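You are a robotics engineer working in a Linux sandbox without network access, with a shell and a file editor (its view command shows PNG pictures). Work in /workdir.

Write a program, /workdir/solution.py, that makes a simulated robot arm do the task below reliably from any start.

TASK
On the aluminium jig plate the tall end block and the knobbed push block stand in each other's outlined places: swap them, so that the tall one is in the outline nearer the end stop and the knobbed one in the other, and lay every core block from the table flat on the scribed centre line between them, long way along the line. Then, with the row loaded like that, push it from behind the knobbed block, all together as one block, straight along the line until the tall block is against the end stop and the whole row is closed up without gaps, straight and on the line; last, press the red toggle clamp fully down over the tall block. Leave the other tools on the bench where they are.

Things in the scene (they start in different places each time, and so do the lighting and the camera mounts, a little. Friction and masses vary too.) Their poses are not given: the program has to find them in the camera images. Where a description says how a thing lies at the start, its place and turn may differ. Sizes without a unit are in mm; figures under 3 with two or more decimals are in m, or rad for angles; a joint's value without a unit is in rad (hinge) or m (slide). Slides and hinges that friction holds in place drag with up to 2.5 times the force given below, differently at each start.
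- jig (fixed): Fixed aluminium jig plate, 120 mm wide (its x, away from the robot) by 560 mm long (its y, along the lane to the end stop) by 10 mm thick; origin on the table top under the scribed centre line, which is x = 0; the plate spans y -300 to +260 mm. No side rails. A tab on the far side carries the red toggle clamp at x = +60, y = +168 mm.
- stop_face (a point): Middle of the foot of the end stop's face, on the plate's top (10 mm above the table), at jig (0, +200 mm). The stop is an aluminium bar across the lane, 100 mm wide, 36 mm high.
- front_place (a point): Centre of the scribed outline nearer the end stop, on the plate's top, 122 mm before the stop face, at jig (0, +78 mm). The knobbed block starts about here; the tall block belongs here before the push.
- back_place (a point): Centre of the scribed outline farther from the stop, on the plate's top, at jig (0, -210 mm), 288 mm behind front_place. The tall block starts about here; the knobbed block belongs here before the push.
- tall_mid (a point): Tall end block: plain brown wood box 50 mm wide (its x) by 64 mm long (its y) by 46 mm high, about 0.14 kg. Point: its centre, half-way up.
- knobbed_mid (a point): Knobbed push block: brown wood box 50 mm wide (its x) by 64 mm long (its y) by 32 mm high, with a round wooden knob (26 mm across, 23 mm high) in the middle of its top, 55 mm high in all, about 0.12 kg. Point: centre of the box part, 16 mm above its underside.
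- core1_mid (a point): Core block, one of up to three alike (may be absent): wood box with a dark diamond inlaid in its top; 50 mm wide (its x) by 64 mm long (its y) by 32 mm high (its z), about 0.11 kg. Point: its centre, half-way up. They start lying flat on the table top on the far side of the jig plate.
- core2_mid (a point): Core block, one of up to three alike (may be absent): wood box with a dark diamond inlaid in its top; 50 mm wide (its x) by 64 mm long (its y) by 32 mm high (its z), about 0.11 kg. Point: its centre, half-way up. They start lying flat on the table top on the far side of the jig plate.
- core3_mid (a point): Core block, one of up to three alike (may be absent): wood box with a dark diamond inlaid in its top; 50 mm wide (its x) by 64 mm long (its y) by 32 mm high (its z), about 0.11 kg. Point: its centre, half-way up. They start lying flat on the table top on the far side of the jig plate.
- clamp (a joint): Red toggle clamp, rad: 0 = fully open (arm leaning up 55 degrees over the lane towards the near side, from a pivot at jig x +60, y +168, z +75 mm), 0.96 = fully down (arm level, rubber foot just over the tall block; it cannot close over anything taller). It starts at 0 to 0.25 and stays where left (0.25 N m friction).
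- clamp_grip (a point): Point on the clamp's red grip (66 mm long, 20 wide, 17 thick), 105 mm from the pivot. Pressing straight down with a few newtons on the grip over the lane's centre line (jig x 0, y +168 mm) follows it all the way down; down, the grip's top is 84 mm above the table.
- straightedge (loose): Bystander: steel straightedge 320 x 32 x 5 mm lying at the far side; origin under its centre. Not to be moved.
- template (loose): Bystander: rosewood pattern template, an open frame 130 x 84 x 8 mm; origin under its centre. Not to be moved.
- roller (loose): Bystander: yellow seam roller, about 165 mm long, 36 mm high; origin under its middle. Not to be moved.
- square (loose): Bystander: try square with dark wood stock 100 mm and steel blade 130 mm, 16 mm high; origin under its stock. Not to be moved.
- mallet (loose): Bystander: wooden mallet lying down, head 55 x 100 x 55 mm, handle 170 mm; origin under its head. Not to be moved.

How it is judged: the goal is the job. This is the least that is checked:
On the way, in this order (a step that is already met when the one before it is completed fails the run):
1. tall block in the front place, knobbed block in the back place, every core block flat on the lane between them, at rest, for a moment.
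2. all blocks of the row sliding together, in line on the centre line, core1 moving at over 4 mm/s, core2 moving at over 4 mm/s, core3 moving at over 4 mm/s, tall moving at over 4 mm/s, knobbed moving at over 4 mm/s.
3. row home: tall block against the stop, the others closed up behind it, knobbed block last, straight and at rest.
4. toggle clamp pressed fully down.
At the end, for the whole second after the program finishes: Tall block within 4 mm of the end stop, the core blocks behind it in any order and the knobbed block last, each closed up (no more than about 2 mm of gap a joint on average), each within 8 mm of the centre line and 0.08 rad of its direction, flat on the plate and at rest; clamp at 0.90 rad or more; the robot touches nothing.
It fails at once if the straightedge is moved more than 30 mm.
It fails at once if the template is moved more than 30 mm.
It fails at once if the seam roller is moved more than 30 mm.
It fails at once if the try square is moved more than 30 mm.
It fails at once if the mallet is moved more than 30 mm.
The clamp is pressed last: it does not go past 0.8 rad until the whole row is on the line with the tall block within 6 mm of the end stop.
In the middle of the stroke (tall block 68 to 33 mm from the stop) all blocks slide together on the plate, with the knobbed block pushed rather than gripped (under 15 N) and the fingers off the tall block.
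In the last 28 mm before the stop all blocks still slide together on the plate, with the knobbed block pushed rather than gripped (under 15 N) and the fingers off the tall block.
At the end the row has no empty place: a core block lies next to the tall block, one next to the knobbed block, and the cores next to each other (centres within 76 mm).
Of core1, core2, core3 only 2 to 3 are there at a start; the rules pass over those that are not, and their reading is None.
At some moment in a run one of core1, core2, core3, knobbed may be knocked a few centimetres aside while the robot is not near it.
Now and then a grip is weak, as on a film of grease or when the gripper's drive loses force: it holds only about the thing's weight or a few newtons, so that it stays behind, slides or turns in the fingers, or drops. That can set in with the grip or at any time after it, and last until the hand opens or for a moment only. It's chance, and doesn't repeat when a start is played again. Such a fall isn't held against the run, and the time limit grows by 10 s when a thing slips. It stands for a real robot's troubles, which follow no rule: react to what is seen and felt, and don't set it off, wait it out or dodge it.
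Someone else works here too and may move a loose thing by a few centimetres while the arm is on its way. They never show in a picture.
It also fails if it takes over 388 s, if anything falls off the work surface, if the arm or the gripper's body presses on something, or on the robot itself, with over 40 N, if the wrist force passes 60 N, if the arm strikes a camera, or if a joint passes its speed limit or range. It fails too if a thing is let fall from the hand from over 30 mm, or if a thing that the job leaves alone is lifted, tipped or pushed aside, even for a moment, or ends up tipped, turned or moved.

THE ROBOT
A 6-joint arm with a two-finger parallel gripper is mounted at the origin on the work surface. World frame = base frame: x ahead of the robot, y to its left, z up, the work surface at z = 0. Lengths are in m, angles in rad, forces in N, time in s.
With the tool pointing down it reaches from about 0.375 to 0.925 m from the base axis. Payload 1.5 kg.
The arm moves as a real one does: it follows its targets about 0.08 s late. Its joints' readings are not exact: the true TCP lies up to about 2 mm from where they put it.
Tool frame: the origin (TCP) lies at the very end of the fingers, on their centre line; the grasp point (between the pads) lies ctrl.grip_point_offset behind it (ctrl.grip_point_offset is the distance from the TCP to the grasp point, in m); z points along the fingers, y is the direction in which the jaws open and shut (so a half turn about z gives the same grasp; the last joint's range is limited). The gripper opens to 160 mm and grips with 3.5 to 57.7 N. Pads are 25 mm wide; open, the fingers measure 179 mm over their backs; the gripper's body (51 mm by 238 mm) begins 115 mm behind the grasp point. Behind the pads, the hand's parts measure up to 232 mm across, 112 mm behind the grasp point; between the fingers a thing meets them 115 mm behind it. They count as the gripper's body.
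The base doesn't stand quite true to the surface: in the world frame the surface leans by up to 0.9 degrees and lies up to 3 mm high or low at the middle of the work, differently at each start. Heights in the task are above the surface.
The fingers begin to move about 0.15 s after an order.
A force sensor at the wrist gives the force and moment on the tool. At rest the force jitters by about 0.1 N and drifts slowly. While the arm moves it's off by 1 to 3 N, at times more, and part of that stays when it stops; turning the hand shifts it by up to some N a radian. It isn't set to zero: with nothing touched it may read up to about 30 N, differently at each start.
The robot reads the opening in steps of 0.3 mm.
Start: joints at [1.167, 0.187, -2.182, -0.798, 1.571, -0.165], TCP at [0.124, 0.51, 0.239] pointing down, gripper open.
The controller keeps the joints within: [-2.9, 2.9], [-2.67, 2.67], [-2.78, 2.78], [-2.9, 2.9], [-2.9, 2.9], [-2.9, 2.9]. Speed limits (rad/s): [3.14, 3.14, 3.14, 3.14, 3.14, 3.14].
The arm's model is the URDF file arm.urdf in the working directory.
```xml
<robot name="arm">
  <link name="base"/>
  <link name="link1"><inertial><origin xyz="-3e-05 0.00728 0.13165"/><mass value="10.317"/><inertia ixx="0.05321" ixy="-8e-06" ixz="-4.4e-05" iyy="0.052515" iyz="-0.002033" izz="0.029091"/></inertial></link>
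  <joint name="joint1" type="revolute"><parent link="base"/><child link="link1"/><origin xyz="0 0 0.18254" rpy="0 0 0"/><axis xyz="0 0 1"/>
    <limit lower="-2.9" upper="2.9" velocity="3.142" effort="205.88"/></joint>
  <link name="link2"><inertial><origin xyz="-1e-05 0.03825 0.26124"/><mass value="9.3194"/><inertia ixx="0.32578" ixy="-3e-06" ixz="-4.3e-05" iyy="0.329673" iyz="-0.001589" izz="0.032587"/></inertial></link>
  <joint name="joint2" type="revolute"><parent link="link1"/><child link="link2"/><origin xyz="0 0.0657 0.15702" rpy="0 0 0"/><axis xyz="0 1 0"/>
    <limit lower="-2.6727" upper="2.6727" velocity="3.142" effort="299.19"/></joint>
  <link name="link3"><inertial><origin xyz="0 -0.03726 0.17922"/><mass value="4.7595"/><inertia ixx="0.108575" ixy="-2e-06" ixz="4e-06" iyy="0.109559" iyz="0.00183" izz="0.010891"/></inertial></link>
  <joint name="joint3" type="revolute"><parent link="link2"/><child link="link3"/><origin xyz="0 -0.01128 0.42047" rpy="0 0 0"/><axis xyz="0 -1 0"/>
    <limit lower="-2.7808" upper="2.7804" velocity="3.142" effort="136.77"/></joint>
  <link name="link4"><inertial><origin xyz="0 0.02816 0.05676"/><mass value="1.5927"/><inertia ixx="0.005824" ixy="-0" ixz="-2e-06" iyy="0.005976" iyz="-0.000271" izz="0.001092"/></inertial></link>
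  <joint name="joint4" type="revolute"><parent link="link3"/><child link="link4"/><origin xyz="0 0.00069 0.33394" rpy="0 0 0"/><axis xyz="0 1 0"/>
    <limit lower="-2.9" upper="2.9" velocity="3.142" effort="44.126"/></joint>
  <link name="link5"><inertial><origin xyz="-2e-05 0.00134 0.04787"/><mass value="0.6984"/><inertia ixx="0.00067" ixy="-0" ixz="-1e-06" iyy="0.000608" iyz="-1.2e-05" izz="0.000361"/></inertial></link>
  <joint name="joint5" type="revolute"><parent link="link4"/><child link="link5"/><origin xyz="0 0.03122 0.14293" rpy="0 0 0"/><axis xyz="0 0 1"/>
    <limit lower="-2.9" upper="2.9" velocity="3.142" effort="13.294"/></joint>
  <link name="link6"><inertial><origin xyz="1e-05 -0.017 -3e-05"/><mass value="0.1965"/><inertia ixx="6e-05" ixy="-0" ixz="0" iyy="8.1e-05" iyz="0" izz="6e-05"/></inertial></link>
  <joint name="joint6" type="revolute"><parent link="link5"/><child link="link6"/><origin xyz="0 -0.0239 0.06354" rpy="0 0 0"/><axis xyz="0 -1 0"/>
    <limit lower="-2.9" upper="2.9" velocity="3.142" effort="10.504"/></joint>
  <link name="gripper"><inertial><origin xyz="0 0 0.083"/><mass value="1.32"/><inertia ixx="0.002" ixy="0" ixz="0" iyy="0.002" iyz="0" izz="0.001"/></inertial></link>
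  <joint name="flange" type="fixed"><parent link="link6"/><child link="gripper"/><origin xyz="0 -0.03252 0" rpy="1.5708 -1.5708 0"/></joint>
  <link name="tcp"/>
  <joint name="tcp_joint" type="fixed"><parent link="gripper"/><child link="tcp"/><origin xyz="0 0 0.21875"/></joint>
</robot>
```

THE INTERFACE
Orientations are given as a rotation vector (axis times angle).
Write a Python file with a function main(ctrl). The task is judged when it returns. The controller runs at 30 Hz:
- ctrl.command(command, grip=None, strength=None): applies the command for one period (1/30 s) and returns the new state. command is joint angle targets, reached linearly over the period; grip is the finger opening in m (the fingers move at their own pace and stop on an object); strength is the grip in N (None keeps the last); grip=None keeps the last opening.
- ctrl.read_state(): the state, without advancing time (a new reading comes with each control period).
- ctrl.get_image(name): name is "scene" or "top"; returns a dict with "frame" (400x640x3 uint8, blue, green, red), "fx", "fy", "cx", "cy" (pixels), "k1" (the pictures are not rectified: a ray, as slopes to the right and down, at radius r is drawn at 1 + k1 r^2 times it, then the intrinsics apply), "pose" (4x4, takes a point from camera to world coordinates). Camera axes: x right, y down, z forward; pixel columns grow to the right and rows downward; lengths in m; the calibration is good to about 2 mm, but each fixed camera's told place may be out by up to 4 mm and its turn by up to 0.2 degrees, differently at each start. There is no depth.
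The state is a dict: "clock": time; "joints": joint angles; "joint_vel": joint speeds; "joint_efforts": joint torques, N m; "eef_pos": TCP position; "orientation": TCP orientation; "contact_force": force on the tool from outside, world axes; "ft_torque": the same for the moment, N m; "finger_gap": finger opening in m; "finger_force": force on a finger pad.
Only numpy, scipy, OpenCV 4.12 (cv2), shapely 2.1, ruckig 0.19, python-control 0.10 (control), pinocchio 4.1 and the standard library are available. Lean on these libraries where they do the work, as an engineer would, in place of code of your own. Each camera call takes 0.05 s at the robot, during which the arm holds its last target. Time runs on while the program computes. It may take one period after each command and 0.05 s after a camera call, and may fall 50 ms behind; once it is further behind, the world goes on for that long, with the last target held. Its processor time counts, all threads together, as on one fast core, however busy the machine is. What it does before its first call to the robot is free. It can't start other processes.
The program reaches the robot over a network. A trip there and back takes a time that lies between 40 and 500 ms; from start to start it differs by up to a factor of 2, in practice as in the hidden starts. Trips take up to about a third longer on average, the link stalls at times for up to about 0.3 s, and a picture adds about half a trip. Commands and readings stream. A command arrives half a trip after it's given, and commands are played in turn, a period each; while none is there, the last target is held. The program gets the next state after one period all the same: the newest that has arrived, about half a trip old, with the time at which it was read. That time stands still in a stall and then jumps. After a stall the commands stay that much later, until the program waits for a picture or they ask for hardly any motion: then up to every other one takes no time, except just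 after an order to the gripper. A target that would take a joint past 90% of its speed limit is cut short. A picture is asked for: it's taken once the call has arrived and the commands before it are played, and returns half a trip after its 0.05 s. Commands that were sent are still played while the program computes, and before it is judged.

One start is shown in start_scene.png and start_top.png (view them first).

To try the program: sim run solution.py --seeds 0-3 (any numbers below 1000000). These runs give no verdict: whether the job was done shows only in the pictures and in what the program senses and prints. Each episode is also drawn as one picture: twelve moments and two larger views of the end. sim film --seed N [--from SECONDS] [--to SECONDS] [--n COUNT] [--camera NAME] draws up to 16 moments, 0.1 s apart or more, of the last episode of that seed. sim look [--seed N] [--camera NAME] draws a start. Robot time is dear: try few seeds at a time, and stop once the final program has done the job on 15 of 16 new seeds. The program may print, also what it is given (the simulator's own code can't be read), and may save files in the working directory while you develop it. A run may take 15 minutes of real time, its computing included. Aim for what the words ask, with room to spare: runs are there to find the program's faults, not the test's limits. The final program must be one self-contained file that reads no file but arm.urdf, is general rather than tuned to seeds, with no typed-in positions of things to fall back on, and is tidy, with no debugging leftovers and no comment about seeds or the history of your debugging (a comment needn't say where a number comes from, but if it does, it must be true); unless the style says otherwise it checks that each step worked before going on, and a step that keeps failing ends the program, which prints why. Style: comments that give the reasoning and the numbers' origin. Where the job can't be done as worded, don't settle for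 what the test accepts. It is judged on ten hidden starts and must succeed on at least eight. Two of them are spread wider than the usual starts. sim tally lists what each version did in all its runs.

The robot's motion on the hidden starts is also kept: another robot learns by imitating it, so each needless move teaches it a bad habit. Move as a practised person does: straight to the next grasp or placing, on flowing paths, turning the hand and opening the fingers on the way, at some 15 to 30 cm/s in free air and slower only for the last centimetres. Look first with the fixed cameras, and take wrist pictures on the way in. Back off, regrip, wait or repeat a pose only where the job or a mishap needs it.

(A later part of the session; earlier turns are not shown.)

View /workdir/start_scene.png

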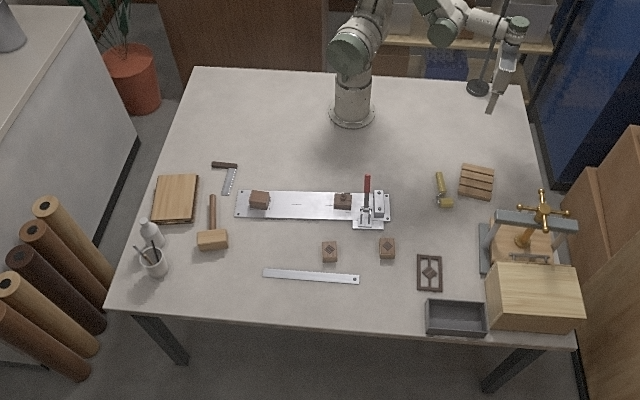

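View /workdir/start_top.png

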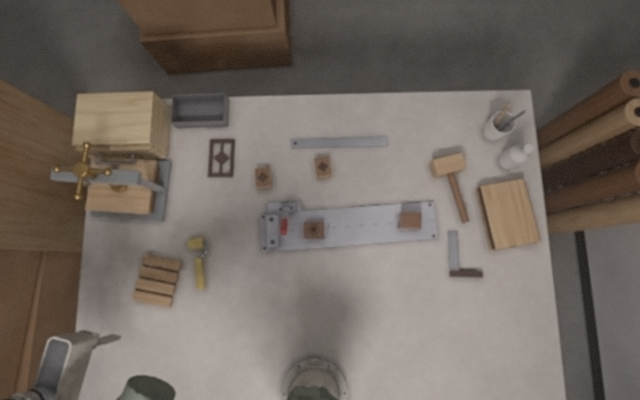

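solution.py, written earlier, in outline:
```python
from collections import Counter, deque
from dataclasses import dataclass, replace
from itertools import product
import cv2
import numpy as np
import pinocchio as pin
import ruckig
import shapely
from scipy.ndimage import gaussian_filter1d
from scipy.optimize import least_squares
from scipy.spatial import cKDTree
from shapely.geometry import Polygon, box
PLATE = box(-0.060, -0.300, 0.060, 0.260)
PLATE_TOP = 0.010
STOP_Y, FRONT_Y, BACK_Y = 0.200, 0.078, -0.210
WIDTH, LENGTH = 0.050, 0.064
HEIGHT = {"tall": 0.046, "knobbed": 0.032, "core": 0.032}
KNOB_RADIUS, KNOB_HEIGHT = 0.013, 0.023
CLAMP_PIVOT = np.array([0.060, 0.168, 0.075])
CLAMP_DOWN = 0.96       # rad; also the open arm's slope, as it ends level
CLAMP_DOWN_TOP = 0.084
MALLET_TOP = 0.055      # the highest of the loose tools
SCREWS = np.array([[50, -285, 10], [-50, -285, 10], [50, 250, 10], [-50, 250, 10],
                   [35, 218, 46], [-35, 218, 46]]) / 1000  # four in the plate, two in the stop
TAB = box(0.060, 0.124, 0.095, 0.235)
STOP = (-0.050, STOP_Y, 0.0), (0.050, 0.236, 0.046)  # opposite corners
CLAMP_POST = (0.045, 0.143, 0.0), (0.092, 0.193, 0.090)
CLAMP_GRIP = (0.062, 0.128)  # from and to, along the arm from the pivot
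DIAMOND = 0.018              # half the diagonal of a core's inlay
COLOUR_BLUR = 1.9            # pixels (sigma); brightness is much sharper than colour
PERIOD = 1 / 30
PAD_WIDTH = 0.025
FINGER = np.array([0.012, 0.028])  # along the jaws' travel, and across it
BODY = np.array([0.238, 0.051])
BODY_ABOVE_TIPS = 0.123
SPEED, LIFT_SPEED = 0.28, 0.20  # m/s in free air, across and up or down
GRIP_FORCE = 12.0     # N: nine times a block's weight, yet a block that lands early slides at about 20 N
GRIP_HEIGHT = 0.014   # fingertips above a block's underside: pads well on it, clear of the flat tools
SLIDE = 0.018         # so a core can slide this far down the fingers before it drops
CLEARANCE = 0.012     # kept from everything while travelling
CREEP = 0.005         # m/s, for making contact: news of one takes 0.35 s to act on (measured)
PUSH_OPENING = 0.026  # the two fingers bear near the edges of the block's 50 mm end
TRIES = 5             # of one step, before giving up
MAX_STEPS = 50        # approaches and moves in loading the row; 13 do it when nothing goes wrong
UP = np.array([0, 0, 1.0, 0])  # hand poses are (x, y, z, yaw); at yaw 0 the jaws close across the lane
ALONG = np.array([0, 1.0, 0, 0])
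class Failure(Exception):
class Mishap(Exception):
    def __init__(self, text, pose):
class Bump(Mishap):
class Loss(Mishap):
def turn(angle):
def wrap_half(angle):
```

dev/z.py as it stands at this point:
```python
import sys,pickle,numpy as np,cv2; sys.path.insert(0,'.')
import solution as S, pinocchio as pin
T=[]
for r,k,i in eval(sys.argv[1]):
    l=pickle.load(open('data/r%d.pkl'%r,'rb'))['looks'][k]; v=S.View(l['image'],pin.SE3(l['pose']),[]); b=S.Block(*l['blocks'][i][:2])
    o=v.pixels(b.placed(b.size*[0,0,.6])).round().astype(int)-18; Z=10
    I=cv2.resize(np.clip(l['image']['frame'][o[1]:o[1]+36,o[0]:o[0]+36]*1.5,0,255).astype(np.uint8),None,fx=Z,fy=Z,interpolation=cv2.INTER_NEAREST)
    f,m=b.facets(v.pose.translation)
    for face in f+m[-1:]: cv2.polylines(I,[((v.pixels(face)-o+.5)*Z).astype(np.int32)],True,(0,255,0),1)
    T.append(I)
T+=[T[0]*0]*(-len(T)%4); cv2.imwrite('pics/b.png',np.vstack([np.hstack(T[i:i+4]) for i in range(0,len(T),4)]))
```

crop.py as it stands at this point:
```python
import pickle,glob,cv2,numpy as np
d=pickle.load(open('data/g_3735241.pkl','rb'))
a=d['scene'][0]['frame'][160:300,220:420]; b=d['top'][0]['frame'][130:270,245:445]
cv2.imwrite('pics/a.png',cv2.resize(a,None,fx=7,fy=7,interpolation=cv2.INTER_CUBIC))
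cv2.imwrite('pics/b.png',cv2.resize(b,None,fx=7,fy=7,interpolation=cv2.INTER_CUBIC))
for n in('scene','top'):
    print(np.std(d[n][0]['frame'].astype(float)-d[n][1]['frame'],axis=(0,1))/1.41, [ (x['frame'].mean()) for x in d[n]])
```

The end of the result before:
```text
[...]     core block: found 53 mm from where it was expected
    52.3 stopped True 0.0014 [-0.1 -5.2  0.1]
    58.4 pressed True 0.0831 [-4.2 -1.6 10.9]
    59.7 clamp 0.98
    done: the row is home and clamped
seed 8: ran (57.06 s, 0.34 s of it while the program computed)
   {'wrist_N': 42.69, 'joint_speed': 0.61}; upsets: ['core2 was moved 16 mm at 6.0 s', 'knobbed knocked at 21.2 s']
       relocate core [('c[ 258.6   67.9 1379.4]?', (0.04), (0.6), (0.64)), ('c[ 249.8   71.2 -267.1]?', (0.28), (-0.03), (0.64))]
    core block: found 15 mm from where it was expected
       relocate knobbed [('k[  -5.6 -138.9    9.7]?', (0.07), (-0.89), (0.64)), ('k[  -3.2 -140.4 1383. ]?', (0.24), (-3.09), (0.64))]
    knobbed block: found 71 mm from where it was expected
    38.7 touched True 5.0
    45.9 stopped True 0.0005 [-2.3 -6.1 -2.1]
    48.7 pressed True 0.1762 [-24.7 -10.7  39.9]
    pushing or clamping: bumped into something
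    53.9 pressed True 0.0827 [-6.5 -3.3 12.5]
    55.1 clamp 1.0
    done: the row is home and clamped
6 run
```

```bash
cd /workdir; cat > dev/w.py <<'E'
import sys,pickle,numpy as np,cv2; sys.path.insert(0,'.')
import solution as S, pinocchio as pin
T=[]
for r,k in eval(sys.argv[1]):
    l=pickle.load(open('data/r%d.pkl'%r,'rb'))['looks'][k]; v=S.View(l['image'],pin.SE3(l['pose']),[])
    o=v.pixels(np.array([.06,0,0])).astype(int)-[85,45]; sl=np.s_[o[1]:o[1]+90,o[0]:o[0]+160]
    g=lambda a:np.repeat(np.clip(a,0,255).astype(np.uint8)[...,None],3,2)
    W=g(v.wood*200); W[...,2]|=(v.glare*120).astype(np.uint8); W[...,0]|=(np.unpackbits(l['hidden']).reshape(400,640)*100).astype(np.uint8)
    T.append(np.hstack([cv2.resize(I[sl],None,fx=4,fy=4,interpolation=cv2.INTER_NEAREST) for I in (l['image']['frame'],g(v.colour*5+60),W)]))
cv2.imwrite('pics/b.png',np.vstack(T))
E
python dev/w.py "[(4,1),(4,3),(6,-2),(5,-1)]"
```

View /workdir/pics/b.png

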